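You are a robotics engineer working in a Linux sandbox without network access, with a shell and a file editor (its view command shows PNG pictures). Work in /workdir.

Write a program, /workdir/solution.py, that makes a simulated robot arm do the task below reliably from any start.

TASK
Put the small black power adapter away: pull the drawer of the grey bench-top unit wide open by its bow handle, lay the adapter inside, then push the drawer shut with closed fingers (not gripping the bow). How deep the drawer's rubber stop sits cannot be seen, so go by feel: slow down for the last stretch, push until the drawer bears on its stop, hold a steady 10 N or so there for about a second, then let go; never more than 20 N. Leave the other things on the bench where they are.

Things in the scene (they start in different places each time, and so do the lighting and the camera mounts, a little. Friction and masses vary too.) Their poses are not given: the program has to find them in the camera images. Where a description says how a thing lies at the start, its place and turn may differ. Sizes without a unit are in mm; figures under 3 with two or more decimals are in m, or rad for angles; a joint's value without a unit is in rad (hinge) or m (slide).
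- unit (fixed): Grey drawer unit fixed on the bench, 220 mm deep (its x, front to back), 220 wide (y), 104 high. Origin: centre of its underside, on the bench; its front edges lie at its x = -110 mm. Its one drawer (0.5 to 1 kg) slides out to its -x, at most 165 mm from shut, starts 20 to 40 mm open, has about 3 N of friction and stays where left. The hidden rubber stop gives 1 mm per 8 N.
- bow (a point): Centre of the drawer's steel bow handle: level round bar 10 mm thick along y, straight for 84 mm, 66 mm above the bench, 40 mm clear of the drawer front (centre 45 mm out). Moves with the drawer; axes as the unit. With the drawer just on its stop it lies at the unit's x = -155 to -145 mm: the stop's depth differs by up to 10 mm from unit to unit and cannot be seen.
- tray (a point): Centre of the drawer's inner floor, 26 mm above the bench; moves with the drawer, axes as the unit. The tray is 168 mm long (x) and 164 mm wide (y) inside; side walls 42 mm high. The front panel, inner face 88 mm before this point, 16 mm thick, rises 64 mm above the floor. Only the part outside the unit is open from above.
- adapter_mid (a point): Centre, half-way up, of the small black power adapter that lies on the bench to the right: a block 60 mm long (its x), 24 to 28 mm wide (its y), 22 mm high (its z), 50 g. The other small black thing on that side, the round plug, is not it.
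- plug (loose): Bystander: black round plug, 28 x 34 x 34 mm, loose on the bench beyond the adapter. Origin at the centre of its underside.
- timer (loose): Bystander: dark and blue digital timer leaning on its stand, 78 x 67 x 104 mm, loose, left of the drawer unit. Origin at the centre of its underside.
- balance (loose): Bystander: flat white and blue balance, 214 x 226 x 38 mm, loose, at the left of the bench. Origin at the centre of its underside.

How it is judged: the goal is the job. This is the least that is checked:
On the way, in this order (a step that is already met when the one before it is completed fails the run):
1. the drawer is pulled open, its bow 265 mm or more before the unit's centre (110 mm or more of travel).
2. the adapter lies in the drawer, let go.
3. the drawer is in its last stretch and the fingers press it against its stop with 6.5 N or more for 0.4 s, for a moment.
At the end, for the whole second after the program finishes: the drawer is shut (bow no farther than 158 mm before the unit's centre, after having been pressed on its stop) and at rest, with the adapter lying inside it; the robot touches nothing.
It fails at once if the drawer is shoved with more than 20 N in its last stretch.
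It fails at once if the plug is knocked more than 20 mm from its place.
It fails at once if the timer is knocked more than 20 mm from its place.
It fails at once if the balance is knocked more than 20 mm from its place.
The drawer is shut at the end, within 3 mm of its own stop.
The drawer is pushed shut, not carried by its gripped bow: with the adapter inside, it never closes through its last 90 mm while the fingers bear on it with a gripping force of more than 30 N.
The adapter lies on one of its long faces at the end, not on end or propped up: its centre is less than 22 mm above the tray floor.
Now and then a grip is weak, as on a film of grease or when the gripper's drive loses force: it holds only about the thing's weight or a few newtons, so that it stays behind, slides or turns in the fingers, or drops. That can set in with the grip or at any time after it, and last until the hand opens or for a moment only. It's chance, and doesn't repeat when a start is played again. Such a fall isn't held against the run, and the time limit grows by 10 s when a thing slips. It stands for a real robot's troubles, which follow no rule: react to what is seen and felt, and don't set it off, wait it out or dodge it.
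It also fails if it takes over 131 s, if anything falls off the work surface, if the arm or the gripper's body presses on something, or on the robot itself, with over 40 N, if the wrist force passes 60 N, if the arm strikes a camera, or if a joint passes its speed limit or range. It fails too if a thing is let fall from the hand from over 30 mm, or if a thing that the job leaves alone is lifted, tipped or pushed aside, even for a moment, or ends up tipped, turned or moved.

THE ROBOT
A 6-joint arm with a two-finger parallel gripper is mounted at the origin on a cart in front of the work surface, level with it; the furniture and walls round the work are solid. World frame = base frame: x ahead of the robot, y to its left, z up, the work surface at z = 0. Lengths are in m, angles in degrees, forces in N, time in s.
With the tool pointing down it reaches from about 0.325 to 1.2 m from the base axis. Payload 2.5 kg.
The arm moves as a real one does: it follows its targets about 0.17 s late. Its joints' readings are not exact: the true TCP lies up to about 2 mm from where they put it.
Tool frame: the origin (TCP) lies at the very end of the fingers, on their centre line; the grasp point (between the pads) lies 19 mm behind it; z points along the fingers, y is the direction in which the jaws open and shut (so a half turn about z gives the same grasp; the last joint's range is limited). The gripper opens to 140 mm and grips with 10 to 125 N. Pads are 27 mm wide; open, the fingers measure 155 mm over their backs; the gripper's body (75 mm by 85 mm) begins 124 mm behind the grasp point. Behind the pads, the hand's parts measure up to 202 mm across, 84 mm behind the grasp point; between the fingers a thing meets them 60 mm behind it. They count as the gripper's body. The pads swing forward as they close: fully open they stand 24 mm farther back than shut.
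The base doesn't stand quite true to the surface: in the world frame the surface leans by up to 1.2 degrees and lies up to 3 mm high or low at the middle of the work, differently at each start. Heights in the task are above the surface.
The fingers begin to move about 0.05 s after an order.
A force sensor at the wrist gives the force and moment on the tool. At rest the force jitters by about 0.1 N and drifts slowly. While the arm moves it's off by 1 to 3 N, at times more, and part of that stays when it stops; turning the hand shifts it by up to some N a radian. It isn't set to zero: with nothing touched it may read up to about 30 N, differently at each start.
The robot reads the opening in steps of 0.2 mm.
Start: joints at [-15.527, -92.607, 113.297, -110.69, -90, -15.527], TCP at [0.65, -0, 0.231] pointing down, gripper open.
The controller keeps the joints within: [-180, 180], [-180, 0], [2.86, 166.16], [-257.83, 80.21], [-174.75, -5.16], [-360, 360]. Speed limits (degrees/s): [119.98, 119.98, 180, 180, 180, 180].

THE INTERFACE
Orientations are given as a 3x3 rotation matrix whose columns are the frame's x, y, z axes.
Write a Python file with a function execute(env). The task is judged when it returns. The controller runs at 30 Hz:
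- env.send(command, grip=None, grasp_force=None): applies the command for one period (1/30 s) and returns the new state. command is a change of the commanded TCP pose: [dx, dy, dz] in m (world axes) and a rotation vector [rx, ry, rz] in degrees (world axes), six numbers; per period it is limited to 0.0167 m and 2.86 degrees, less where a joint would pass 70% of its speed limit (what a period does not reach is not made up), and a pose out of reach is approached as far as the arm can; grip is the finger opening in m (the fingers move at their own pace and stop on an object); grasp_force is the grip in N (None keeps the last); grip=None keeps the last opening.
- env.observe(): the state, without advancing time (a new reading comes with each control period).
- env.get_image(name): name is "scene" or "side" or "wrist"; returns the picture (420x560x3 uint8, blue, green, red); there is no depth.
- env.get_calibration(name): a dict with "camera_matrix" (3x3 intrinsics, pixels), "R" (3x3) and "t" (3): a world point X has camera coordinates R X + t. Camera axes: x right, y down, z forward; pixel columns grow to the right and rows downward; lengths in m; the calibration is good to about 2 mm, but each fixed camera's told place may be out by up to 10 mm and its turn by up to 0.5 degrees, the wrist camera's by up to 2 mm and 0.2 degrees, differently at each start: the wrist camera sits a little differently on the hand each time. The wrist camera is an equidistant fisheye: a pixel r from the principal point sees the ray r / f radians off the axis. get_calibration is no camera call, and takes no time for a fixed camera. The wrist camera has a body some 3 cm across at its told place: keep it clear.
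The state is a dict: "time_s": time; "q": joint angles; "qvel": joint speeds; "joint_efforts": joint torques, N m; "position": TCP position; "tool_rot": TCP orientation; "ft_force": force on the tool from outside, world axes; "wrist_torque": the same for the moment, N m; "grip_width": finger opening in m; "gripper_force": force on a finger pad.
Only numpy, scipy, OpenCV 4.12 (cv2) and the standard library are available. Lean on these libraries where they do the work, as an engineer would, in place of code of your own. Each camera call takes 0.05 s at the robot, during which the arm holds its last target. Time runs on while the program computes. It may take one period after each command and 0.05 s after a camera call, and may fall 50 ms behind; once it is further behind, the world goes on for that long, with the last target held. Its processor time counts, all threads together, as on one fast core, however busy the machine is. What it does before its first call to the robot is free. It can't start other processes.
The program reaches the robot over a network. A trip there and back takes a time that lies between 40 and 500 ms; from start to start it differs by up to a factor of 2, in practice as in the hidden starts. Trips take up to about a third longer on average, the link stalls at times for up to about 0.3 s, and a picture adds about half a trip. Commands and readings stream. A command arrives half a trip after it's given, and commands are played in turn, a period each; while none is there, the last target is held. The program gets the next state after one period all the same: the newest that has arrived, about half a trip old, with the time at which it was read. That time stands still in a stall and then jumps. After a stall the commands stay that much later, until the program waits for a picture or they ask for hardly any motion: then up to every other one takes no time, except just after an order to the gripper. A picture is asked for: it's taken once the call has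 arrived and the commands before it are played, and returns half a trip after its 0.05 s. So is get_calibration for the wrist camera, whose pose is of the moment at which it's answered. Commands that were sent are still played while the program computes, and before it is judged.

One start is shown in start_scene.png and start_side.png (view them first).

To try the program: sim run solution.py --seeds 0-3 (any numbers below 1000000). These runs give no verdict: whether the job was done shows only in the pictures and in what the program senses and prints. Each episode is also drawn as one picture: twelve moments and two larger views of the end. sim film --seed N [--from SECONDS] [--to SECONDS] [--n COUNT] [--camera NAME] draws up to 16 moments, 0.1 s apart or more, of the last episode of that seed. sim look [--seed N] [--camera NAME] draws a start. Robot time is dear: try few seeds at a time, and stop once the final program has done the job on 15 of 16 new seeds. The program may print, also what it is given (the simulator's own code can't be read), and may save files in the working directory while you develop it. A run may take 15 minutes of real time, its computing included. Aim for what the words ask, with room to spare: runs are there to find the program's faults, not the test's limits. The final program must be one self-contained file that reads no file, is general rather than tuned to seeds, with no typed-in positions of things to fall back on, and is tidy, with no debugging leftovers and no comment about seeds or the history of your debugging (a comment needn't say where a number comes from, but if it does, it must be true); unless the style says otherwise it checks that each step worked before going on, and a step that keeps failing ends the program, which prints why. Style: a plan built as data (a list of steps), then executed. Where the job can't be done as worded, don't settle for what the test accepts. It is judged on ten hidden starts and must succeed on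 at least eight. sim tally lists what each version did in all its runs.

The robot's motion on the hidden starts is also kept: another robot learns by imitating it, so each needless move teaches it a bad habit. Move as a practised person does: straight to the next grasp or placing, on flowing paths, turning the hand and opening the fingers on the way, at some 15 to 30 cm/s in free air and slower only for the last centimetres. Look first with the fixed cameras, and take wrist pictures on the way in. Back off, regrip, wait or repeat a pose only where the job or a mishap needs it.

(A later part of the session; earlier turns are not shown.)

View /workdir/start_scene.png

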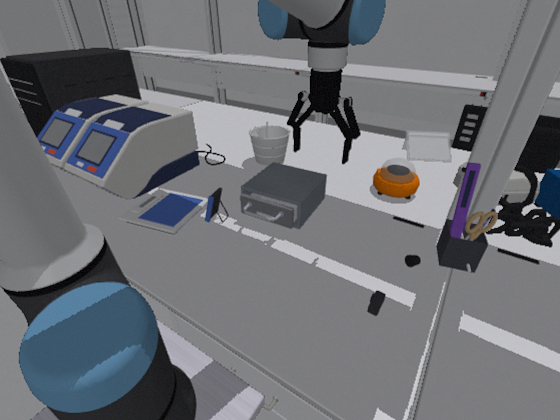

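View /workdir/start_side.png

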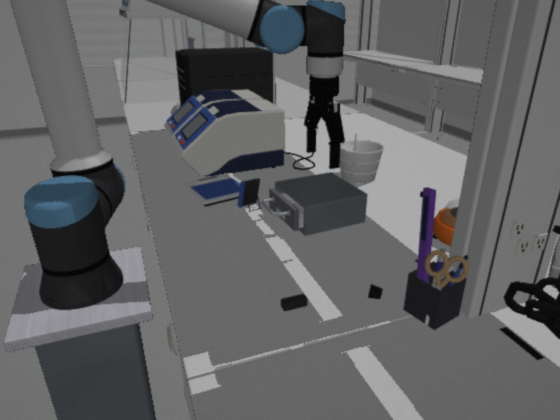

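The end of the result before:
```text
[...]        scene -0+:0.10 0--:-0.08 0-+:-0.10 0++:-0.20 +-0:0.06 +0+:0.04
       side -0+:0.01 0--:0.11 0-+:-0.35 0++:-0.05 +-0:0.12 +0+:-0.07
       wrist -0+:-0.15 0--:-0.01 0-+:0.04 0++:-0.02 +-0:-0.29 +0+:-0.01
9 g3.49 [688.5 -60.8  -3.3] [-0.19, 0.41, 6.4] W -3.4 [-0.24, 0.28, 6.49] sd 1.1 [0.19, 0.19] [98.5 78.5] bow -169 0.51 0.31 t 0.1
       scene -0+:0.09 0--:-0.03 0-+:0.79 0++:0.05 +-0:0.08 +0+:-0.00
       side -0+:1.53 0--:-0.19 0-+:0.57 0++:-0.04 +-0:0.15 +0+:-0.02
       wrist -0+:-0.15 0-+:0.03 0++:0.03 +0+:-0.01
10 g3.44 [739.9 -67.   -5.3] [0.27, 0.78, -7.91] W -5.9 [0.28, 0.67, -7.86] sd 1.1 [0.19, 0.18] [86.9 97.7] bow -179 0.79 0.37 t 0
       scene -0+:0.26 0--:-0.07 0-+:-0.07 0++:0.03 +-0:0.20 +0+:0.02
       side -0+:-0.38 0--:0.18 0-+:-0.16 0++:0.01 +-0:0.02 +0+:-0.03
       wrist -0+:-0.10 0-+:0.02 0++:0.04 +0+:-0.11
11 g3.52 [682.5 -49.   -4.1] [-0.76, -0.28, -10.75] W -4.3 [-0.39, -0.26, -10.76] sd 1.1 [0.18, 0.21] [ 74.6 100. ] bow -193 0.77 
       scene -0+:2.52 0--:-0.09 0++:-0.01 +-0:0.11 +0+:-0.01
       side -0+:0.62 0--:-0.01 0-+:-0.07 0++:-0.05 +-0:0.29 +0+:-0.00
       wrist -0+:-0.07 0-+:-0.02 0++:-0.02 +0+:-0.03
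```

```bash
cd /workdir; cat > dev/arm.py <<'E'
# ---------------------------------------------------------------------------------- moving

PERIOD = 1 / 30
FREE_SPEED, ACCELERATION, TURN_RATE = 0.28, 0.7, np.radians(76)
POINTING_DOWN = np.diag([1.0, -1.0, -1.0])
PAD_HALF_WIDTH = 0.0135
NEAREST_REACH = 0.335


def rounded_path(corners):
    """Evenly spaced points along a polyline whose corners are rounded off, and their spacing."""
    t = np.linspace(0, 1, 60)[:, None]
    pieces = [corners[:1]]
    for before, corner, after in zip(corners, corners[1:], corners[2:]):
        a, b = (leg * min(0.5, 0.12 / (np.linalg.norm(leg) + 1e-9)) for leg in (before - corner, after - corner))
        pieces.append(corner + (1 - t) ** 2 * a + t ** 2 * b)
    points = np.vstack(pieces + [corners[-1:]])
    run = np.r_[0, np.cumsum(np.linalg.norm(np.diff(points, axis=0), axis=1) + 1e-9)]
    even, spacing = np.linspace(0, run[-1], max(20, int(run[-1] / 0.002)), retstep=True)
    return np.column_stack([np.interp(even, run, c) for c in points.T]), spacing


def trajectory(corners, yaw_from, yaw_to, speed, gentle_start, gentle_end):
    """One (x, y, z, yaw) per period.  gentle_start and gentle_end are (distance, speed) or None."""
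    points, ds = rounded_path(np.asarray(corners, float))
    run = ds * np.arange(len(points))
    unturned = min(0.035, run[-1] / 4)
    turn_span = [unturned if gentle_start else 0.0, run[-1] - (unturned if gentle_end else 0.0)]
    yaws = np.interp(run, turn_span, [yaw_from, yaw_to])
    curvature = np.linalg.norm(np.gradient(np.gradient(points, ds, axis=0), ds, axis=0), axis=1)
    limit = np.minimum(np.sqrt(1.5 * ACCELERATION / (curvature + 1e-6)), speed)
    limit = np.minimum(limit, TURN_RATE / (np.abs(np.gradient(yaws, ds)) + 1e-6))
    for gentle, distance in ((gentle_start, run), (gentle_end, run[::-1])):
        if gentle:
            limit = np.where(distance < gentle[0], np.minimum(limit, gentle[1]), limit)
    limit[[0, -1]] = 0.0
    speeds = np.sqrt(np.min(limit ** 2 + 2 * ACCELERATION * np.abs(run[:, None] - run), axis=1))
    times = np.r_[0, np.cumsum(2 * ds / (speeds[1:] + speeds[:-1]))]
    ticks = np.arange(-PERIOD, times[-1] + 3 * PERIOD, PERIOD)
    poses = np.column_stack([np.interp(ticks, times, c) for c in (*points.T, yaws)])
    return ndimage.uniform_filter1d(poses, 5, axis=0, mode="nearest")


class Robot:
    """Keeps track of the commanded pose; the hand always points down at the bench."""

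    def __init__(self, env):
        self.env = env
        self.state = env.observe()
        self.target = self.tool()
        self.frame = Frame(np.eye(3), np.zeros(3))
        self.calibration = {name: env.get_calibration(name) for name in ("scene", "side", "wrist")}
        self.tool_at_calibration = self.tool()
        self.order = {}
        self.readings = deque([self.state], maxlen=30)

    def tool(self):
        return Frame(np.array(self.state["tool_rot"]), np.array(self.state["position"]))

    @property
    def aim(self):
        return self.frame.to_local(self.target.origin)

    @property
    def yaw(self):
        x_axis = self.target.axes[:, 0] @ self.frame.axes
        return np.arctan2(x_axis[1], x_axis[0])

    @property
    def place(self):
        return self.frame.to_local(self.state["position"])

    @property
    def width(self):
        return self.state["grip_width"]

    def force(self, count=1):
        """Mean of the last wrist force readings, with the sensor's offset still in it."""
        return np.mean([s["ft_force"] for s in list(self.readings)[-count:]], axis=0) @ self.frame.axes

    def set_fingers(self, opening, force):
        """The order goes out with the next command."""
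        self.order = {"grip": opening, "grasp_force": force}

    def command(self, place, yaw):
        goal = self.frame.child(place, yaw)
        shift = goal.origin - self.target.origin
        turn = Rotation.from_matrix(goal.axes @ POINTING_DOWN @ self.target.axes.T).as_rotvec()
        shift *= min(1.0, 0.016 / (np.linalg.norm(shift) + 1e-12))
        turn *= min(1.0, np.radians(2.8) / (np.linalg.norm(turn) + 1e-12))
        self.target = Frame(rot(turn) @ self.target.axes, self.target.origin + shift)
        self.state = self.env.send(np.r_[shift, np.degrees(turn)], **self.order)
        self.order = {}
        if self.state["time_s"] > self.readings[-1]["time_s"]:
            self.readings.append(self.state)

    def hold(self, seconds, until=None):
        """Stay put for at most this long; True as soon as until() holds."""
        place, yaw = self.aim, self.yaw
        for _ in range(round(seconds / PERIOD)):
            self.command(place, yaw)
            if until and until():
                return True
        return False

    def move(self, corners, yaw=None, speed=FREE_SPEED, gentle_start=None, gentle_end=None, watch=None):
        """Follow a rounded path.  If watch() names a trouble, brake along the path and raise it."""
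        poses = trajectory([self.aim, *corners], self.yaw, self.yaw if yaw is None else yaw,
                           speed, gentle_start, gentle_end)
        for i, pose in enumerate(poses):
            self.command(pose[:3], pose[3])
            trouble = watch and watch()
            if trouble:
                for k in i + np.cumsum(np.linspace(0.85, 0.0, 6)):
                    pose = [np.interp(k, np.arange(len(poses)), c) for c in poses.T]
                    self.command(pose[:3], pose[3])
                raise StepFailed(trouble)

    def grip(self, force):
        """Close the fingers and return the opening at which they come to rest."""
        opening = self.width

        def at_rest():
            widths = [s["grip_width"] for s in self.readings][-4:]
            return widths[-1] < opening - 0.002 and np.ptp(widths) < 0.0005

        self.set_fingers(0.0, force)
        self.hold(3.0, until=at_rest)
        return self.width

    def picture(self, name):
        image, calibration = self.env.get_image(name), self.calibration[name]
        self.state = self.env.observe()
        view = View(name, image, calibration)
        if name == "wrist":
            then, now = self.tool_at_calibration, self.tool()
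            view.told = Frame(now.axes @ then.axes.T @ view.told.axes, now.to_world(then.to_local(view.told.origin)))
        return view


E
cat > dev/job.py <<'E'
# --------------------------------------------------------------------------------- the job

BOW_OPEN = BOW_ON_STOP[1] - TRAVEL + 0.012      # as wide as it goes without striking its end
BOW_TIP_HEIGHT = BOW_HEIGHT - 0.013             # fingertips when they grip or push the bow
BOW_OPENING = 0.034
TRAVEL_HEIGHT = 0.130                           # fingertips and adapter clear the unit
LOOK_HEIGHT = 0.110
TIP_CLEARANCE = 0.006                           # fingertips above what the adapter lies on
FINGER_ROOM = 0.024                             # opening to spare round the adapter
BOW_GRIP, ADAPTER_GRIP, CLOSED_GRIP = 25.0, 30.0, 20.0
PRESS_FORCE = 10.5


def at_height(place, height):
    return np.array([place[0], place[1], height])


class Job:
    def __init__(self, env):
        self.robot = Robot(env)
        self.scene = None
        self.bow = None             # the bow's x
        self.adapter = None         # its latest Sighting
        self.held_width = None
        self.free_force = None      # the force reading with nothing touched

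    def survey(self):
        robot, self.scene = self.robot, Scene()
        self.fixed = [robot.picture("scene"), robot.picture("side")]
        wrist = robot.picture("wrist")
        self.scene.find_unit(wrist, self.fixed)
        self.adapter = self.adapter_on_bench(self.fixed)
        if self.adapter is None:
            raise StepFailed("the adapter is not seen")
        self.bow = self.scene.find_bow(wrist, *BOW_AT_START)
        robot.frame = self.scene.unit()

    def adapter_on_bench(self, views):
        first, second = (self.scene.sightings(view, ADAPTER_SIZE, 0.0) for view in views)
        pairs = [Sighting((a.match + b.match) / 2, (a.place + b.place) / 2, a.yaw + wrap(b.yaw - a.yaw, np.pi) / 2)
                 for a, b in product(first, second) if np.linalg.norm(a.place - b.place) < 0.035]
        return max((p for p in pairs if p.match > 0.66), key=lambda p: p.match, default=None)

    def grasp_bow(self):
        robot = self.robot
        yaw = np.copysign(np.pi / 2, wrap(self.adapter.yaw, np.pi))
        robot.set_fingers(BOW_OPENING, BOW_GRIP)
        robot.move([[self.bow, 0, 0.17], [self.bow, 0, BOW_TIP_HEIGHT]], yaw, gentle_end=(0.025, 0.08))
        if abs(robot.grip(BOW_GRIP) - 2 * BOW_RADIUS) > 0.004:
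            raise StepFailed("the fingers did not close on the bow")

    def pull_open(self):
        robot = self.robot
        goal = BOW_OPEN
        while np.linalg.norm(robot.frame.to_world([goal - 0.028, 0, 0])[:2]) < NEAREST_REACH and goal < -0.275:
            goal += 0.001
        robot.move([[goal, 0, BOW_TIP_HEIGHT]], speed=0.15)
        self.bow = goal
        robot.hold(0.2)
        robot.set_fingers(BOW_OPENING, BOW_GRIP)
        robot.hold(2.0, until=lambda: robot.width > 0.016)

    def sight_adapter(self):
        robot = self.robot
        yaw = robot.yaw / 2 + wrap(self.adapter.yaw - robot.yaw / 2, np.pi)
        def w():
            if robot.aim[2] > 0.1: robot.set_fingers(0.028 + FINGER_ROOM, ADAPTER_GRIP)
        robot.move([at_height(robot.aim, TRAVEL_HEIGHT), at_height(self.adapter.place, LOOK_HEIGHT)], yaw,
                   gentle_start=(0.01, 0.1), watch=w)
        robot.hold(0.2)
        view = robot.picture("wrist")
        seen = [s for s in self.scene.sightings(view, ADAPTER_SIZE, 0.0) if np.linalg.norm(s.place - self.adapter.place) < 0.04]
        print(self.adapter, seen[0], robot.frame.to_world(seen[0].place))
        self.adapter = self.scene.refine_adapter([view, *self.fixed], seen[0])
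        robot.frame = self.scene.unit()
        print(self.adapter, self.scene.hits, robot.frame.to_world(self.adapter.place))

    def grasp_adapter(self):
        robot = self.robot
        yaw = robot.yaw + wrap(self.adapter.yaw - robot.yaw, np.pi)
        robot.move([self.adapter.place + [0, 0, 0.07], self.adapter.place + [0, 0, TIP_CLEARANCE]], yaw, gentle_end=(0.02, 0.06))
        self.held_width = robot.grip(ADAPTER_GRIP)
        print('held', self.held_width)

    def probe(self):
        robot = self.robot
        robot.hold(0.6); f0 = robot.force(5); p0 = robot.aim
        while robot.force()[2] - f0[2] < 2 and robot.aim[2] > p0[2] - 0.02:
            robot.command(robot.aim - [0, 0, 0.003 * PERIOD], robot.yaw)
        print('touch', robot.place, robot.state['time_s'])

    def lay_adapter(self):
        robot = self.robot
        spot = np.array([(self.bow + PANEL_INNER + UNIT_FRONT) / 2, 0, TRAY_FLOOR + TIP_CLEARANCE + 0.005])
        robot.move([at_height(robot.aim, TRAVEL_HEIGHT), at_height(spot, TRAVEL_HEIGHT), spot], 0.0,
                   gentle_start=(0.01, 0.1), gentle_end=(0.015, 0.05))
        self.probe()
        robot.set_fingers(self.held_width + FINGER_ROOM, ADAPTER_GRIP)
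        robot.hold(0.4)
        view = robot.picture("wrist")
        print(self.scene.sightings(view, ADAPTER_SIZE, TRAY_FLOOR)[:2])

    def push_shut(self):
        robot = self.robot
        reach = BOW_RADIUS + PAD_HALF_WIDTH
        start = np.array([self.bow - reach - 0.010, 0, BOW_TIP_HEIGHT])
        def w():
            if robot.aim[2] > 0.08: robot.set_fingers(0.0, CLOSED_GRIP)
        robot.move([at_height(robot.aim, 0.12), at_height(start, 0.12), start], 0.0, gentle_end=(0.02, 0.08), watch=w)
        robot.hold(0.6); f0 = robot.force(5)
        robot.move([[BOW_ON_STOP[0] - reach - 0.006, 0, BOW_TIP_HEIGHT]], speed=0.15, gentle_start=(0.014, 0.04), gentle_end=(0.015, 0.03))
        while f0[0] - robot.force()[0] < 7.5 and robot.aim[0] < -0.15:
            robot.command(robot.aim + [0.002 * PERIOD, 0, 0], 0.0)
        print('stop', robot.place[0] + reach, robot.state['time_s'])
        robot.hold(1.5)
        robot.move([robot.aim - [0.04, 0, 0], [robot.aim[0] - 0.04, 0, 0.007]], gentle_end=(0.02, 0.05))
        self.probe()
        robot.move([robot.aim + [0, 0, 0.04]])


def execute(env):
    j = Job(env)
    for f in (j.survey, j.grasp_bow, j.pull_open, j.sight_adapter, j.grasp_adapter, j.lay_adapter, j.push_shut):
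        print(f.__name__, j.robot.state['time_s']); f()
E
cat > dev/wrap.py <<'E'

import pickle as _pk
_exec=execute
_J=[]
_ji=Job.__init__
def _init(self,env): _J.append(self); _ji(self,env)
Job.__init__=_init
class _Env:
    def __init__(s,e): s.e=e; s.log=[]; s.pics=[]; s.cal={}; s.s0=e.observe()
    def observe(s): return s.e.observe()
    def get_calibration(s,n): s.cal[n]=s.e.get_calibration(n); return s.cal[n]
    def get_image(s,n):
        im=s.e.get_image(n); s.pics.append((n,im,s.e.observe())); return im
    def send(s,c,grip=None,grasp_force=None):
        if '_fault' in globals(): grip,grasp_force=_fault(_J[-1],grip,grasp_force)
        st=s.e.send(c,grip=grip,grasp_force=grasp_force); r=_J[-1].robot
        s.log.append(np.r_[st['time_s'],r.aim*1e3,np.degrees(r.yaw),r.frame.to_local(st['position'])*1e3,(st['ft_force']-s.s0['ft_force'])@r.frame.axes,st['grip_width']*1e3,st['gripper_force'],-1 if grip is None else grip*1e3])
        return st
def execute(env):
    np.set_printoptions(precision=4,suppress=True)
    e=_Env(env)
    try: _exec(e)
    finally:
        k=int(abs(e.cal['scene']['t'][0])*1e7)%100000
        print('log',k)
        _pk.dump(dict(log=np.array(e.log),pics=e.pics,cal=e.cal,s0=e.s0,mean=_J[-1].scene.mean),open(f'/workdir/data/run_{k}.pkl','wb'))
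E
cat > dev/build.sh <<'E'
cd /workdir
cat dev/head.py dev/vision.py dev/arm.py dev/job.py dev/wrap.py > dev/logged.py
cat dev/head.py dev/vision.py dev/arm.py dev/job.py | grep -v '#DEV' > solution.py
E
cat > dev/show.py <<'E'
import pickle,sys,numpy as np
L=pickle.load(open(f'/workdir/data/run_{sys.argv[1]}.pkl','rb'))['log']
a,b,n=float(sys.argv[2]),float(sys.argv[3]),int(sys.argv[4])
for r in L[(L[:,0]>=a)&(L[:,0]<=b)][::n]: print('%5.2f aim %7.2f %6.1f %6.2f %4.0f at %7.2f %6.1f %6.2f F %5.1f %5.1f %5.1f w %5.1f %4.1f %3.0f'%tuple(r))
E
sh dev/build.sh; time sim run dev/logged.py --seeds 0
```

```text
seed 0: stopped at 36.96 s: the force at the wrist passed 60 N (36.96 s, 0.16 s of it while the program computed)
  peaks (forces smoothed over 0.04 s; joint_speed as a share of its limit): {'wrist_N': 60.46, 'joint_speed': 0.42}
  printed:
    survey 0.0
    grasp_bow 1.6917
    pull_open 4.2333
    sight_adapter 6.0
    Sighting(match=0.8183170779076558, place=array([-0.1269, -0.3643,  0.    ]), yaw=np.float64(0.6283185307179586)) Sighting(match=0.8502993886325226, place=array([-0.1257, -0.3645,  0.    ]), yaw=np.float64(0.6283185307179586)) [ 0.5468 -0.3339 -0.0038]
    Sighting(match=0.8502993886325226, place=array([-0.126 , -0.3638, -0.0001]), yaw=np.float64(0.6124925102306888)) [np.float64(0.9230769230769231), np.float64(1.0), np.float64(1.0)] [ 0.547  -0.3332 -0.0052]
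    grasp_adapter 8.9833
    held 0.026335
    lay_adapter 10.725
    touch [-0.1734  0.      0.0315] 16.3833
    [Sighting(match=0.8433918396211467, place=array([-0.1719,  0.0009,  0.026 ]), yaw=np.float64(0.0)), Sighting(match=0.837736596074469, place=array([-0.1719,  0.0008,  0.026 ]), yaw=np.float64(0.0))]
    push_shut 17.3583
    stop -0.1441374832136105 30.7917
    touch [-0.2012  0.      0.0009] 36.5667
    log 46188
seed 0 drawn, picture: /workdir/pics/film_13_0.png
1 run

real	0m50.794s
user	0m0.039s
sys	0m0.004s
```

```bash
cd /workdir; python3 dev/show.py 46188 0 14 5; echo; python3 dev/show.py 46188 16 17.3 1; echo;  python3 dev/show.py 46188 17.3 24 5;python3 dev/show.py 46188 24 30 20; python3 dev/show.py 46188 30 32.6 2; python3 dev/show.py 46188 36.4 38 1
python3 - <<'E'
import pickle,numpy as np,cv2
d=pickle.load(open('data/run_46188.pkl','rb'))
cv2.imwrite('pics/z.png',np.hstack([p[1] for p in d['pics'][3:]]))
E
```

View /workdir/pics/film_13_0.png

View /workdir/pics/z.png

```text
 1.90 aim  -89.50  -14.5 231.42   11 at  -89.34  -14.5 231.53 F   0.0   0.1  -0.0 w 139.9  0.0  34
 2.06 aim  -95.10  -13.6 227.53   14 at  -89.31  -14.5 231.56 F   0.0   0.1   0.0 w 139.9  0.0  -1
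 2.23 aim -114.32  -10.4 214.19   24 at  -89.34  -14.5 231.54 F  -0.3   0.6  -0.2 w 137.6  0.0  -1
 2.40 aim -137.86   -6.6 197.38   37 at  -90.21  -14.4 230.90 F   0.5  -0.2  -0.3 w  96.9  0.0  -1
 2.57 aim -158.10   -3.3 176.83   50 at  -98.71  -13.0 225.01 F   0.2  -0.4   0.7 w  55.2  0.0  -1
 2.72 aim -171.50   -1.1 151.20   62 at -114.03  -10.5 214.37 F   0.1   1.5  -1.0 w  34.1  0.0  -1
 2.90 aim -177.31   -0.1 122.73   75 at -138.01   -6.5 196.48 F  -0.5  -0.8   0.8 w  33.9  0.0  -1
 3.07 aim -178.00    0.0  94.05   87 at -157.27   -3.3 175.59 F  -2.1   0.4   0.7 w  33.9  0.0  -1
 3.23 aim -178.00    0.0  74.45   90 at -170.19   -1.2 150.04 F  -1.3  -1.2  -0.3 w  33.9  0.0  -1
 3.40 aim -178.00   -0.0  61.12   90 at -176.06   -0.3 121.83 F  -2.7  -2.0   0.8 w  33.9  0.0  -1
 3.57 aim -178.00   -0.0  53.44   90 at -177.57   -0.0  94.50 F  -1.7  -2.8  -0.7 w  33.9  0.0  -1
 3.73 aim -178.00    0.0  53.00   90 at -177.91   -0.0  75.22 F  -2.1  -1.7  -0.1 w  33.9  0.0  -1
 3.89 aim -178.00    0.0  53.00   90 at -177.99    0.0  62.15 F  -1.9  -1.6  -0.8 w  33.9  0.0  -1
 4.07 aim -178.00    0.0  53.00   90 at -178.12    0.0  54.60 F  -2.1  -1.7   0.1 w  24.0  0.0  -1
 4.23 aim -178.00    0.0  53.00   90 at -177.32   -0.0  53.86 F  -4.4  -1.5  12.3 w   8.2 28.3  -1
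 4.40 aim -182.44    0.0  53.00   90 at -177.22   -0.0  53.80 F  -5.2  -1.4  13.6 w   8.2 28.4  -1
 4.58 aim -201.94    0.0  53.00   90 at -177.17   -0.0  53.80 F  -5.1  -1.4  13.6 w   8.2 28.4  -1
 4.73 aim -226.92    0.0  53.00   90 at -177.46   -0.0  53.85 F  -1.5  -1.4  10.9 w   8.2 28.2  -1
 4.90 aim -251.92    0.0  53.00   90 at -183.84   -0.1  53.83 F   3.1  -1.2   6.1 w   8.2 27.7  -1
 5.06 aim -276.84    0.0  53.00   90 at -201.54   -0.0  53.81 F   2.6  -1.0   3.1 w   8.2 27.6  -1
 5.23 aim -294.74    0.0  53.00   90 at -226.81    0.1  53.78 F   2.7  -0.2   2.4 w   8.2 27.4  -1
 5.40 aim -298.00    0.0  53.00   90 at -251.77    0.1  53.73 F   1.4   2.1   0.5 w   8.2 27.3  -1
 5.56 aim -298.00    0.0  53.00   90 at -274.96    0.2  53.66 F   1.6   2.3   2.6 w   8.2 27.3  -1
 5.73 aim -298.00    0.0  53.00   90 at -291.86    0.3  53.62 F   0.9   2.1   4.4 w   8.2 27.5  -1
 5.90 aim -298.00    0.0  53.00   90 at -296.38    0.2  53.59 F   0.9   2.3   4.4 w   8.2 27.6  -1
 6.04 aim -298.00    0.0  53.53   90 at -297.66    0.1  53.16 F  -2.0  -1.6  -0.1 w  26.3  0.0  -1
 6.23 aim -298.00    0.0  63.29   90 at -297.96    0.0  53.02 F  -2.1  -1.6  -0.0 w  33.9  0.0  -1
 6.40 aim -297.84   -0.3  88.99   89 at -297.96    0.0  53.05 F  -2.1  -1.6  -0.2 w  33.9  0.0  -1
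 6.57 aim -292.03  -12.7 111.46   86 at -298.10    0.0  54.85 F  -2.4  -2.2  -0.8 w  33.9  0.0  52
 6.73 aim -275.44  -48.0 122.65   81 at -298.15    0.0  67.11 F  -2.3  -2.1  -0.6 w  33.9  0.0  52
 6.90 aim -255.65  -90.2 124.59   75 at -296.82   -2.0  90.78 F  -3.0  -0.9   1.7 w  38.0  0.0  52
 7.07 aim -235.83 -132.3 122.73   69 at -289.05  -17.9 111.13 F  -2.9  -0.8   1.3 w  52.0  0.0  52
 7.23 aim -216.01 -174.5 120.42   63 at -273.51  -50.5 121.46 F  -2.7   0.7   0.1 w  52.0  0.0  52
 7.38 aim -196.19 -216.7 118.10   57 at -256.34  -86.8 123.95 F  -2.4  -0.6   0.8 w  52.0  0.0  52
 7.57 aim -176.37 -258.9 115.78   51 at -234.72 -132.9 122.73 F  -1.6  -0.2  -1.0 w  52.0  0.0  52
 7.73 aim -156.56 -301.1 113.47   45 at -215.00 -175.0 120.57 F  -2.6   0.3   0.3 w  52.0  0.0  52
 7.88 aim -139.11 -338.2 111.43   40 at -197.19 -213.0 118.56 F  -1.6   0.7   1.3 w  52.0  0.0  52
 8.07 aim -129.26 -359.2 110.28   37 at -175.43 -259.4 116.07 F  -2.4   0.9  -0.1 w  52.0  0.0  52
 8.23 aim -126.91 -364.2 110.00   36 at -155.88 -301.2 113.77 F  -1.3  -0.3   1.0 w  52.0  0.0  52
 8.40 aim -126.87 -364.3 110.00   36 at -139.57 -336.5 111.75 F  -0.5  -1.6   1.1 w  52.0  0.0  -1
 9.09 aim -127.19 -363.9 110.07   36 at -127.24 -363.9 111.33 F  -1.1  -0.1   0.1 w  52.0  0.0  -1
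 9.26 aim -126.78 -363.9  96.54   36 at -127.20 -363.9 111.36 F  -1.0  -0.2   0.0 w  52.0  0.0  -1
 9.43 aim -126.12 -363.8  64.59   35 at -127.21 -363.9 111.18 F  -1.0  -0.1   0.3 w  52.0  0.0  -1
 9.59 aim -125.96 -363.8  34.26   35 at -126.92 -364.1 108.15 F  -0.3  -0.3   1.3 w  52.0  0.0  -1
 9.75 aim -125.96 -363.8  20.26   35 at -126.45 -364.0  94.30 F  -1.0  -0.5   0.7 w  52.0  0.0  -1
 9.91 aim -125.96 -363.8  10.48   35 at -125.78 -364.1  69.29 F  -1.4   0.6  -0.6 w  52.0  0.0  -1
10.08 aim -125.96 -363.8   6.01   35 at -126.01 -363.8  39.12 F  -0.7   0.4  -0.8 w  52.0  0.0  -1
10.26 aim -125.96 -363.8   5.91   35 at -126.00 -363.7  22.08 F  -1.8  -0.0  -0.7 w  52.0  0.0  -1
10.40 aim -125.96 -363.8   5.91   35 at -125.98 -363.8  13.06 F  -1.3   0.1  -0.0 w  52.0  0.0  -1
10.58 aim -125.96 -363.8   5.91   35 at -126.06 -363.7   7.02 F  -0.9  -0.2  -0.0 w  31.8  0.0  -1
10.76 aim -125.96 -363.8   6.09   35 at -125.38 -364.2   6.85 F  -5.2   2.2  17.2 w  26.3 30.3  -1
10.93 aim -125.96 -363.8  12.87   35 at -125.29 -364.3   6.84 F  -5.7   2.7  18.2 w  26.3 30.4  -1
11.10 aim -125.96 -363.8  37.16   35 at -125.28 -364.3   6.87 F  -5.7   2.6  18.3 w  26.3 30.4  -1
11.25 aim -126.19 -362.1  76.47   32 at -125.73 -364.0   7.27 F  -1.1   0.1  -1.1 w  26.3 29.3  -1
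11.43 aim -128.75 -342.5 107.96   29 at -126.23 -363.7  17.14 F  -0.6  -1.2  -2.9 w  26.3 29.3  -1
11.59 aim -134.13 -301.3 124.81   26 at -126.05 -363.6  43.75 F  -1.5  -0.0  -1.2 w  26.3 29.3  -1
11.76 aim -140.13 -255.4 129.66   22 at -126.16 -359.2  79.62 F  -0.1  -2.1   0.5 w  26.3 29.3  -1
11.93 aim -146.17 -209.1 130.00   19 at -128.92 -336.7 108.02 F   0.8  -2.3   0.8 w  26.3 29.3  -1
12.09 aim -152.22 -162.9 130.00   15 at -134.00 -296.9 123.77 F   0.3   0.0  -0.5 w  26.3 29.3  -1
12.23 aim -158.27 -116.6 129.90   11 at -139.06 -258.6 128.62 F  -0.6   0.0   0.4 w  26.3 29.3  -1
12.42 aim -164.30  -70.4 127.21    8 at -145.65 -207.9 129.95 F  -2.0   1.5  -0.3 w  26.3 29.3  -1
12.60 aim -169.99  -26.9 116.22    4 at -152.37 -157.0 129.99 F  -0.2   1.4   0.3 w  26.3 29.3  -1
12.76 aim -173.14   -2.8  93.31    2 at -158.04 -113.1 129.60 F  -0.8  -0.3   0.1 w  26.3 29.3  -1
12.93 aim -173.50    0.0  64.56    0 at -163.80  -68.6 126.08 F   0.4  -0.9  -0.3 w  26.3 29.3  -1
13.09 aim -173.50    0.0  49.41    0 at -169.08  -28.3 114.10 F   0.7   1.7   0.0 w  26.3 29.3  -1
13.26 aim -173.50    0.0  41.14    0 at -172.22   -6.2  91.28 F  -0.2   1.7  -0.0 w  26.3 29.3  -1
13.43 aim -173.50    0.0  37.10    0 at -173.33   -0.9  65.62 F   0.5   1.0  -0.5 w  26.3 29.3  -1
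13.59 aim -173.50    0.0  37.00    0 at -173.55   -0.1  50.46 F   0.5   0.0  -1.2 w  26.3 29.3  -1
13.75 aim -173.50    0.0  37.00    0 at -173.60    0.0  41.90 F   0.2   0.2  -0.6 w  26.3 29.3  -1
13.93 aim -173.50    0.0  37.00    0 at -173.62    0.0  37.75 F   0.2  -0.2  -0.4 w  26.3 29.3  -1

16.02 aim -173.50   -0.0  31.10    0 at -173.53    0.0  32.58 F   0.4  -0.1  -0.4 w  26.3 29.3  -1
16.03 aim -173.50   -0.0  31.00    0 at -173.53    0.0  32.54 F   0.5   0.0  -0.4 w  26.3 29.3  -1
16.07 aim -173.50   -0.0  30.90    0 at -173.51    0.0  32.45 F   0.5  -0.0  -0.5 w  26.3 29.3  -1
16.11 aim -173.50   -0.0  30.80    0 at -173.53    0.0  32.32 F   0.3   0.1  -0.4 w  26.3 29.3  -1
16.16 aim -173.50   -0.0  30.70    0 at -173.50    0.0  32.18 F   0.3   0.1  -0.4 w  26.3 29.3  -1
16.19 aim -173.50   -0.0  30.60    0 at -173.48   -0.0  32.09 F   0.5   0.1  -0.5 w  26.3 29.3  -1
16.23 aim -173.50   -0.0  30.50    0 at -173.53    0.0  31.97 F   0.4   0.1  -0.5 w  26.3 29.3  -1
16.24 aim -173.50   -0.0  30.40    0 at -173.55    0.0  31.90 F   0.4  -0.0  -0.4 w  26.3 29.3  -1
16.29 aim -173.50   -0.0  30.30    0 at -173.51    0.0  31.77 F   0.4  -0.1  -0.4 w  26.3 29.3  -1
16.30 aim -173.50   -0.0  30.20    0 at -173.52    0.0  31.74 F   0.4  -0.1  -0.5 w  26.3 29.3  -1
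16.33 aim -173.50   -0.0  30.10    0 at -173.52   -0.0  31.64 F   0.3   0.0  -0.2 w  26.3 29.3  -1
16.38 aim -173.50   -0.0  30.00    0 at -173.45    0.0  31.54 F  -0.7   0.0   3.4 w  26.3 29.7  -1
16.40 aim -173.50   -0.0  30.00    0 at -173.39    0.0  31.56 F  -0.9  -0.0   3.9 w  26.3 29.7  50
16.40 aim -173.50   -0.0  30.00    0 at -173.39    0.0  31.56 F  -0.9  -0.0   3.9 w  26.3 29.7  -1
16.48 aim -173.50   -0.0  30.00    0 at -173.23   -0.0  31.49 F  -1.3   0.3   6.7 w  26.3 30.0  -1
16.52 aim -173.50   -0.0  30.00    0 at -173.12    0.0  31.45 F  -1.8   0.4   8.8 w  26.3 30.2  -1
16.56 aim -173.50   -0.0  30.00    0 at -173.09   -0.0  31.37 F  -2.1   0.1  10.0 w  26.3 30.3  -1
16.59 aim -173.50   -0.0  30.00    0 at -173.04   -0.0  31.35 F  -2.4   0.1  11.3 w  26.3 30.5  -1
16.62 aim -173.50   -0.0  30.00    0 at -172.96   -0.0  31.31 F  -2.6   0.3  12.6 w  26.3 30.6  -1
16.66 aim -173.50   -0.0  30.00    0 at -172.85   -0.0  31.31 F  -2.8   0.4  14.0 w  26.3 30.7  -1
16.69 aim -173.50   -0.0  30.00    0 at -172.78   -0.0  31.29 F  -2.9   0.5  14.4 w  26.3 30.8  -1
16.73 aim -173.50   -0.0  30.00    0 at -172.74   -0.0  31.26 F  -2.8   0.6  15.0 w  26.3 30.8  -1
16.76 aim -173.50   -0.0  30.00    0 at -172.64   -0.0  31.27 F  -2.9   0.6  15.9 w  26.3 30.9  -1
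16.79 aim -173.50   -0.0  30.00    0 at -172.57   -0.1  31.24 F  -2.8   0.4  16.6 w  26.3 31.0  -1

17.39 aim -173.50   -0.0  30.18    0 at -173.47    0.0  30.04 F   0.5  -0.1   0.1 w  50.4  0.0  -1
17.56 aim -173.50   -0.0  37.06    0 at -173.46    0.0  30.03 F   0.4  -0.1   0.0 w  50.4  0.0  -1
17.73 aim -173.51   -0.0  62.22    0 at -173.45    0.0  30.04 F   0.3  -0.0  -0.0 w  50.4  0.0  -1
17.90 aim -180.07   -0.0  95.32    0 at -173.55   -0.0  31.29 F   0.4   0.4  -0.7 w  50.4  0.0   0
18.06 aim -210.57   -0.0 114.95    0 at -173.76   -0.0  40.70 F  -0.0   0.0  -1.1 w  50.4  0.0   0
18.23 aim -256.27   -0.0 119.62    0 at -174.10   -0.0  66.30 F   0.5  -1.3  -0.5 w  46.3  0.0   0
18.40 aim -300.36   -0.0 113.33    0 at -185.34   -0.1  97.10 F   1.7   0.6   1.1 w   3.0  0.0   0
18.57 aim -323.98   -0.0  94.56    0 at -218.03   -0.1 114.68 F   0.1   0.5   1.7 w   0.0  0.0   0
18.72 aim -326.50   -0.0  72.61    0 at -257.59   -0.1 118.75 F   0.8   0.5   0.8 w   0.0  0.0  -1
18.89 aim -326.50   -0.0  59.01    0 at -300.15   -0.1 111.04 F  -0.6   0.5   0.8 w   0.0  0.0  -1
19.06 aim -326.50   -0.0  53.15    0 at -320.80    0.0  91.94 F  -0.8  -0.4   0.2 w   0.0  0.0  -1
19.23 aim -326.50   -0.0  53.00    0 at -325.69    0.0  72.33 F  -0.8   0.1   0.0 w   0.0  0.0  -1
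19.40 aim -326.50   -0.0  53.00    0 at -326.43    0.0  59.31 F   0.3  -0.3  -1.3 w   0.0  0.0  -1
19.55 aim -326.50   -0.0  53.00    0 at -326.58    0.0  54.26 F   0.4  -0.0  -0.4 w   0.0  0.0  -1
19.73 aim -326.37   -0.0  53.00    0 at -326.51   -0.0  53.16 F   0.3   0.1   0.3 w   0.0  0.0  -1
19.89 aim -323.06   -0.0  53.00    0 at -326.47    0.0  53.04 F   0.4   0.1   0.2 w   0.0  0.0  -1
20.07 aim -316.52   -0.0  53.00    0 at -326.49    0.0  53.01 F   0.4   0.1   0.1 w   0.0  0.0  -1
20.23 aim -304.92   -0.0  53.00    0 at -325.77    0.0  53.01 F  -0.2   0.0   0.1 w   0.0  0.0  -1
20.39 aim -281.50   -0.0  53.00    0 at -322.22    0.0  53.01 F   0.2   0.2   0.2 w   0.0  0.0  -1
20.57 aim -256.50   -0.0  53.00    0 at -315.45    0.0  53.00 F  -0.0   0.0  -0.1 w   0.0  0.0  -1
20.74 aim -231.50   -0.0  53.00    0 at -301.02    0.0  52.90 F  -5.4  -1.0   0.9 w   0.0  2.1  -1
20.90 aim -207.24   -0.0  53.00    0 at -279.69   -0.0  52.98 F  -4.0  -1.2   0.8 w   0.0  2.1  -1
21.06 aim -193.67   -0.0  53.00    0 at -256.31   -0.1  53.02 F  -3.9  -2.4   2.0 w   0.0  2.1  -1
21.22 aim -188.39   -0.0  53.00    0 at -232.55   -0.2  53.07 F  -2.6  -3.0   3.3 w   0.0  2.1  -1
21.40 aim -183.41   -0.0  53.00    0 at -207.37   -0.2  53.11 F  -2.7  -2.1   2.6 w   0.0  1.8  -1
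21.57 aim -180.08   -0.0  53.00    0 at -194.38   -0.2  53.08 F  -3.1  -1.7   2.6 w   0.0  1.6  -1
21.74 aim -179.37   -0.0  53.00    0 at -188.15   -0.2  52.98 F  -2.9  -1.9   2.9 w   0.0  1.6  -1
21.90 aim -179.03   -0.0  53.00    0 at -183.49   -0.1  52.95 F  -2.8  -2.2   3.0 w   0.0  1.6  -1
22.06 aim -178.70   -0.0  53.00    0 at -180.60   -0.2  52.97 F  -2.6  -2.2   2.9 w   0.0  1.5  -1
22.21 aim -178.37   -0.0  53.00    0 at -179.63   -0.2  53.02 F  -2.6  -2.3   2.7 w   0.0  1.5  -1
22.38 aim -178.03   -0.0  53.00    0 at -179.16   -0.1  53.01 F  -2.8  -2.2   2.8 w   0.0  1.5  -1
22.57 aim -177.70   -0.0  53.00    0 at -178.81   -0.1  52.98 F  -2.7  -2.3   2.9 w   0.0  1.5  -1
22.73 aim -177.37   -0.0  53.00    0 at -178.45   -0.2  52.99 F  -2.8  -2.3   2.9 w   0.0  1.5  -1
22.90 aim -177.03   -0.0  53.00    0 at -178.15   -0.1  52.97 F  -2.8  -2.1   2.7 w   0.0  1.5  -1
23.06 aim -176.70   -0.0  53.00    0 at -177.82   -0.1  53.00 F  -2.8  -2.4   2.9 w   0.0  1.5  -1
23.23 aim -176.37   -0.0  53.00    0 at -177.49   -0.1  52.97 F  -2.8  -2.3   2.8 w   0.0  1.5  -1
23.40 aim -176.03   -0.0  53.00    0 at -177.15   -0.2  52.97 F  -2.8  -2.3   2.8 w   0.0  1.5  -1
23.57 aim -175.70   -0.0  53.00    0 at -176.84   -0.1  52.97 F  -2.6  -2.2   2.7 w   0.0  1.5  -1
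23.73 aim -175.37   -0.0  53.00    0 at -176.48   -0.1  52.99 F  -2.8  -2.4   2.8 w   0.0  1.5  -1
23.88 aim -175.03   -0.0  53.00    0 at -176.18   -0.1  52.98 F  -2.7  -2.3   2.7 w   0.0  1.5  -1
24.01 aim -174.77   -0.0  53.00    0 at -175.93   -0.1  53.00 F  -2.9  -2.4   2.8 w   0.0  1.5  -1
24.70 aim -173.43   -0.0  53.00    0 at -174.69   -0.2  52.98 F  -2.9  -2.4   2.7 w   0.0  1.5  -1
25.35 aim -172.10   -0.0  53.00    0 at -173.27   -0.2  52.98 F  -3.0  -2.3   2.4 w   0.0  1.5  -1
26.02 aim -170.77   -0.0  53.00    0 at -171.88   -0.1  52.99 F  -2.8  -2.4   2.8 w   0.0  1.5  -1
26.70 aim -169.43   -0.0  53.00    0 at -170.58   -0.2  52.96 F  -2.8  -2.3   2.6 w   0.0  1.5  -1
27.37 aim -168.10   -0.0  53.00    0 at -169.39   -0.1  52.99 F  -2.7  -2.3   2.4 w   0.0  1.5  -1
28.03 aim -166.77   -0.0  53.00    0 at -167.86   -0.2  52.99 F  -2.7  -2.3   2.8 w   0.0  1.5  -1
28.70 aim -165.43   -0.0  53.00    0 at -166.56   -0.2  52.97 F  -2.6  -2.4   2.7 w   0.0  1.5  -1
29.38 aim -164.10   -0.0  53.00    0 at -165.17   -0.2  52.98 F  -2.8  -2.5   2.7 w   0.0  1.5  -1
30.00 aim -162.83   -0.0  53.00    0 at -163.93   -0.2  52.98 F  -2.8  -2.1   2.2 w   0.0  1.5  -1
30.07 aim -162.70   -0.0  53.00    0 at -163.82   -0.1  52.97 F  -2.6  -2.2   2.4 w   0.0  1.5  -1
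30.12 aim -162.57   -0.0  53.00    0 at -163.70   -0.1  52.99 F  -2.7  -2.3   2.6 w   0.0  1.5  -1
30.15 aim -162.43   -0.0  53.00    0 at -163.64   -0.1  52.97 F  -2.8  -2.3   2.6 w   0.0  1.5  -1
30.15 aim -162.30   -0.0  53.00    0 at -163.64   -0.1  52.97 F  -2.8  -2.3   2.6 w   0.0  1.5  -1
30.33 aim -162.17   -0.0  53.00    0 at -163.27   -0.1  52.97 F  -3.2  -2.3   2.8 w   0.0  1.7  -1
30.39 aim -162.03   -0.0  53.00    0 at -163.22   -0.1  52.94 F  -3.6  -2.3   3.2 w   0.0  2.0  -1
30.46 aim -161.90   -0.0  53.00    0 at -163.13   -0.1  52.94 F  -4.1  -2.4   3.7 w   0.0  2.2  -1
30.52 aim -161.77   -0.0  53.00    0 at -163.09   -0.2  52.92 F  -4.3  -2.4   3.9 w   0.0  2.4  -1
30.59 aim -161.63   -0.0  53.00    0 at -163.00   -0.1  52.95 F  -4.7  -2.4   4.3 w   0.0  2.6  -1
30.67 aim -161.50   -0.0  53.00    0 at -162.88   -0.2  52.91 F  -5.8  -2.5   5.1 w   0.0  3.1  -1
30.73 aim -161.37   -0.0  53.00    0 at -162.76   -0.2  52.88 F  -6.7  -2.5   5.9 w   0.0  3.5  -1
30.79 aim -161.23   -0.0  53.00    0 at -162.64   -0.2  52.92 F  -7.3  -2.4   6.4 w   0.0  3.8  -1
30.84 aim -161.23   -0.0  53.00    0 at -162.65   -0.1  52.84 F  -7.7  -2.5   6.8 w   0.0  4.0  -1
30.91 aim -161.23   -0.0  53.00    0 at -162.48   -0.1  52.86 F  -8.6  -2.7   7.6 w   0.0  4.4  -1
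31.00 aim -161.23   -0.0  53.00    0 at -162.34   -0.2  52.84 F  -9.5  -2.7   8.4 w   0.0  4.9  -1
31.07 aim -161.23   -0.0  53.00    0 at -162.24   -0.1  52.83 F -10.0  -2.8   8.9 w   0.0  5.2  -1
31.13 aim -161.23   -0.0  53.00    0 at -162.16   -0.1  52.80 F -10.7  -2.9   9.5 w   0.0  5.5  -1
31.20 aim -161.23   -0.0  53.00    0 at -162.03   -0.2  52.84 F -11.2  -2.8  10.0 w   0.0  5.8  -1
31.26 aim -161.23   -0.0  53.00    0 at -162.03   -0.1  52.80 F -11.6  -2.8  10.2 w   0.0  5.9  -1
31.33 aim -161.23   -0.0  53.00    0 at -161.96   -0.1  52.82 F -11.6  -2.8  10.5 w   0.0  6.0  -1
31.39 aim -161.23   -0.0  53.00    0 at -161.99   -0.1  52.78 F -11.8  -2.9  10.4 w   0.0  6.1  -1
31.46 aim -161.23   -0.0  53.00    0 at -161.94   -0.1  52.80 F -11.8  -2.9  10.4 w   0.0  6.1  -1
31.53 aim -161.23   -0.0  53.00    0 at -161.95   -0.1  52.80 F -11.7  -2.9  10.4 w   0.0  6.1  -1
31.60 aim -161.23   -0.0  53.00    0 at -161.96   -0.2  52.78 F -11.7  -2.9  10.4 w   0.0  6.1  -1
31.66 aim -161.23   -0.0  53.00    0 at -161.93   -0.1  52.80 F -11.8  -2.8  10.4 w   0.0  6.1  -1
31.73 aim -161.23   -0.0  53.00    0 at -161.97   -0.1  52.80 F -11.8  -3.0  10.4 w   0.0  6.1  -1
31.80 aim -161.23   -0.0  53.00    0 at -161.94   -0.1  52.81 F -11.8  -3.0  10.5 w   0.0  6.1  -1
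31.86 aim -161.23   -0.0  53.00    0 at -161.96   -0.1  52.78 F -11.8  -2.9  10.5 w   0.0  6.1  -1
31.93 aim -161.23   -0.0  53.00    0 at -161.91   -0.1  52.82 F -11.8  -2.9  10.4 w   0.0  6.1  -1
32.00 aim -161.23   -0.0  53.00    0 at -161.96   -0.2  52.80 F -11.7  -2.9  10.5 w   0.0  6.1  -1
32.05 aim -161.23   -0.0  53.00    0 at -161.94   -0.1  52.80 F -11.8  -2.9  10.4 w   0.0  6.1  -1
32.12 aim -161.23   -0.0  53.00    0 at -161.92   -0.1  52.82 F -11.8  -2.8  10.5 w   0.0  6.1  -1
32.20 aim -161.23   -0.0  53.00    0 at -161.95   -0.2  52.81 F -11.7  -2.9  10.5 w   0.0  6.1  -1
32.27 aim -161.23   -0.0  53.00    0 at -161.94   -0.1  52.81 F -11.9  -2.9  10.5 w   0.0  6.1  -1
32.33 aim -161.41   -0.0  53.00    0 at -161.96   -0.1  52.78 F -11.8  -2.9  10.5 w   0.0  6.1  -1
32.40 aim -162.49   -0.0  53.00    0 at -161.93   -0.2  52.82 F -11.8  -2.8  10.4 w   0.0  6.1  -1
32.46 aim -165.69   -0.0  53.00    0 at -161.95   -0.1  52.80 F -11.8  -2.9  10.5 w   0.0  6.1  -1
32.52 aim -171.76   -0.0  53.00    0 at -161.94   -0.1  52.79 F -11.8  -2.8  10.4 w   0.0  6.1  -1
32.60 aim -180.56   -0.0  52.60    0 at -161.93   -0.1  52.82 F -11.8  -2.9  10.5 w   0.0  6.1  -1
36.43 aim -201.23   -0.0  -0.20    0 at -201.23    0.0   1.29 F   0.3   0.0   0.1 w   0.0  0.0  -1
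36.46 aim -201.23   -0.0  -0.30    0 at -201.22   -0.0   1.21 F   0.4  -0.1   0.1 w   0.0  0.0  -1
36.50 aim -201.23   -0.0  -0.40    0 at -201.20    0.0   1.12 F   0.4   0.1   0.1 w   0.0  0.0  -1
36.53 aim -201.23   -0.0  -0.50    0 at -201.23    0.0   1.00 F   0.7   0.0   0.1 w   0.0  0.0  -1
36.57 aim -201.23   -0.0  -0.60    0 at -201.19    0.0   0.92 F  -0.2   0.2   2.2 w   0.0  1.2  -1
36.60 aim -201.23   -0.0  -0.42    0 at -201.20    0.0   0.86 F  -4.4   0.2   9.6 w   0.0  4.8  -1
36.63 aim -201.23   -0.0  -0.06    0 at -201.13    0.0   0.86 F  -7.1   0.1  14.4 w   0.0  7.1  -1
36.67 aim -201.23   -0.0   0.66    0 at -201.16   -0.0   0.80 F  -9.6   0.0  18.9 w   0.0  9.4  -1
36.70 aim -201.23   -0.0   1.90    0 at -201.15    0.0   0.78 F -12.1   0.0  23.5 w   0.0 11.7  -1
36.73 aim -201.23   -0.0   3.85    0 at -201.10    0.0   0.79 F -13.9  -0.0  26.8 w   0.0 13.4  -1
36.77 aim -201.23   -0.0   6.48    0 at -201.10    0.0   0.76 F -16.9  -0.1  32.4 w   0.0 16.2  -1
36.81 aim -201.23   -0.0   9.93    0 at -201.09    0.0   0.72 F -19.9  -0.2  38.0 w   0.0 19.0  -1
```

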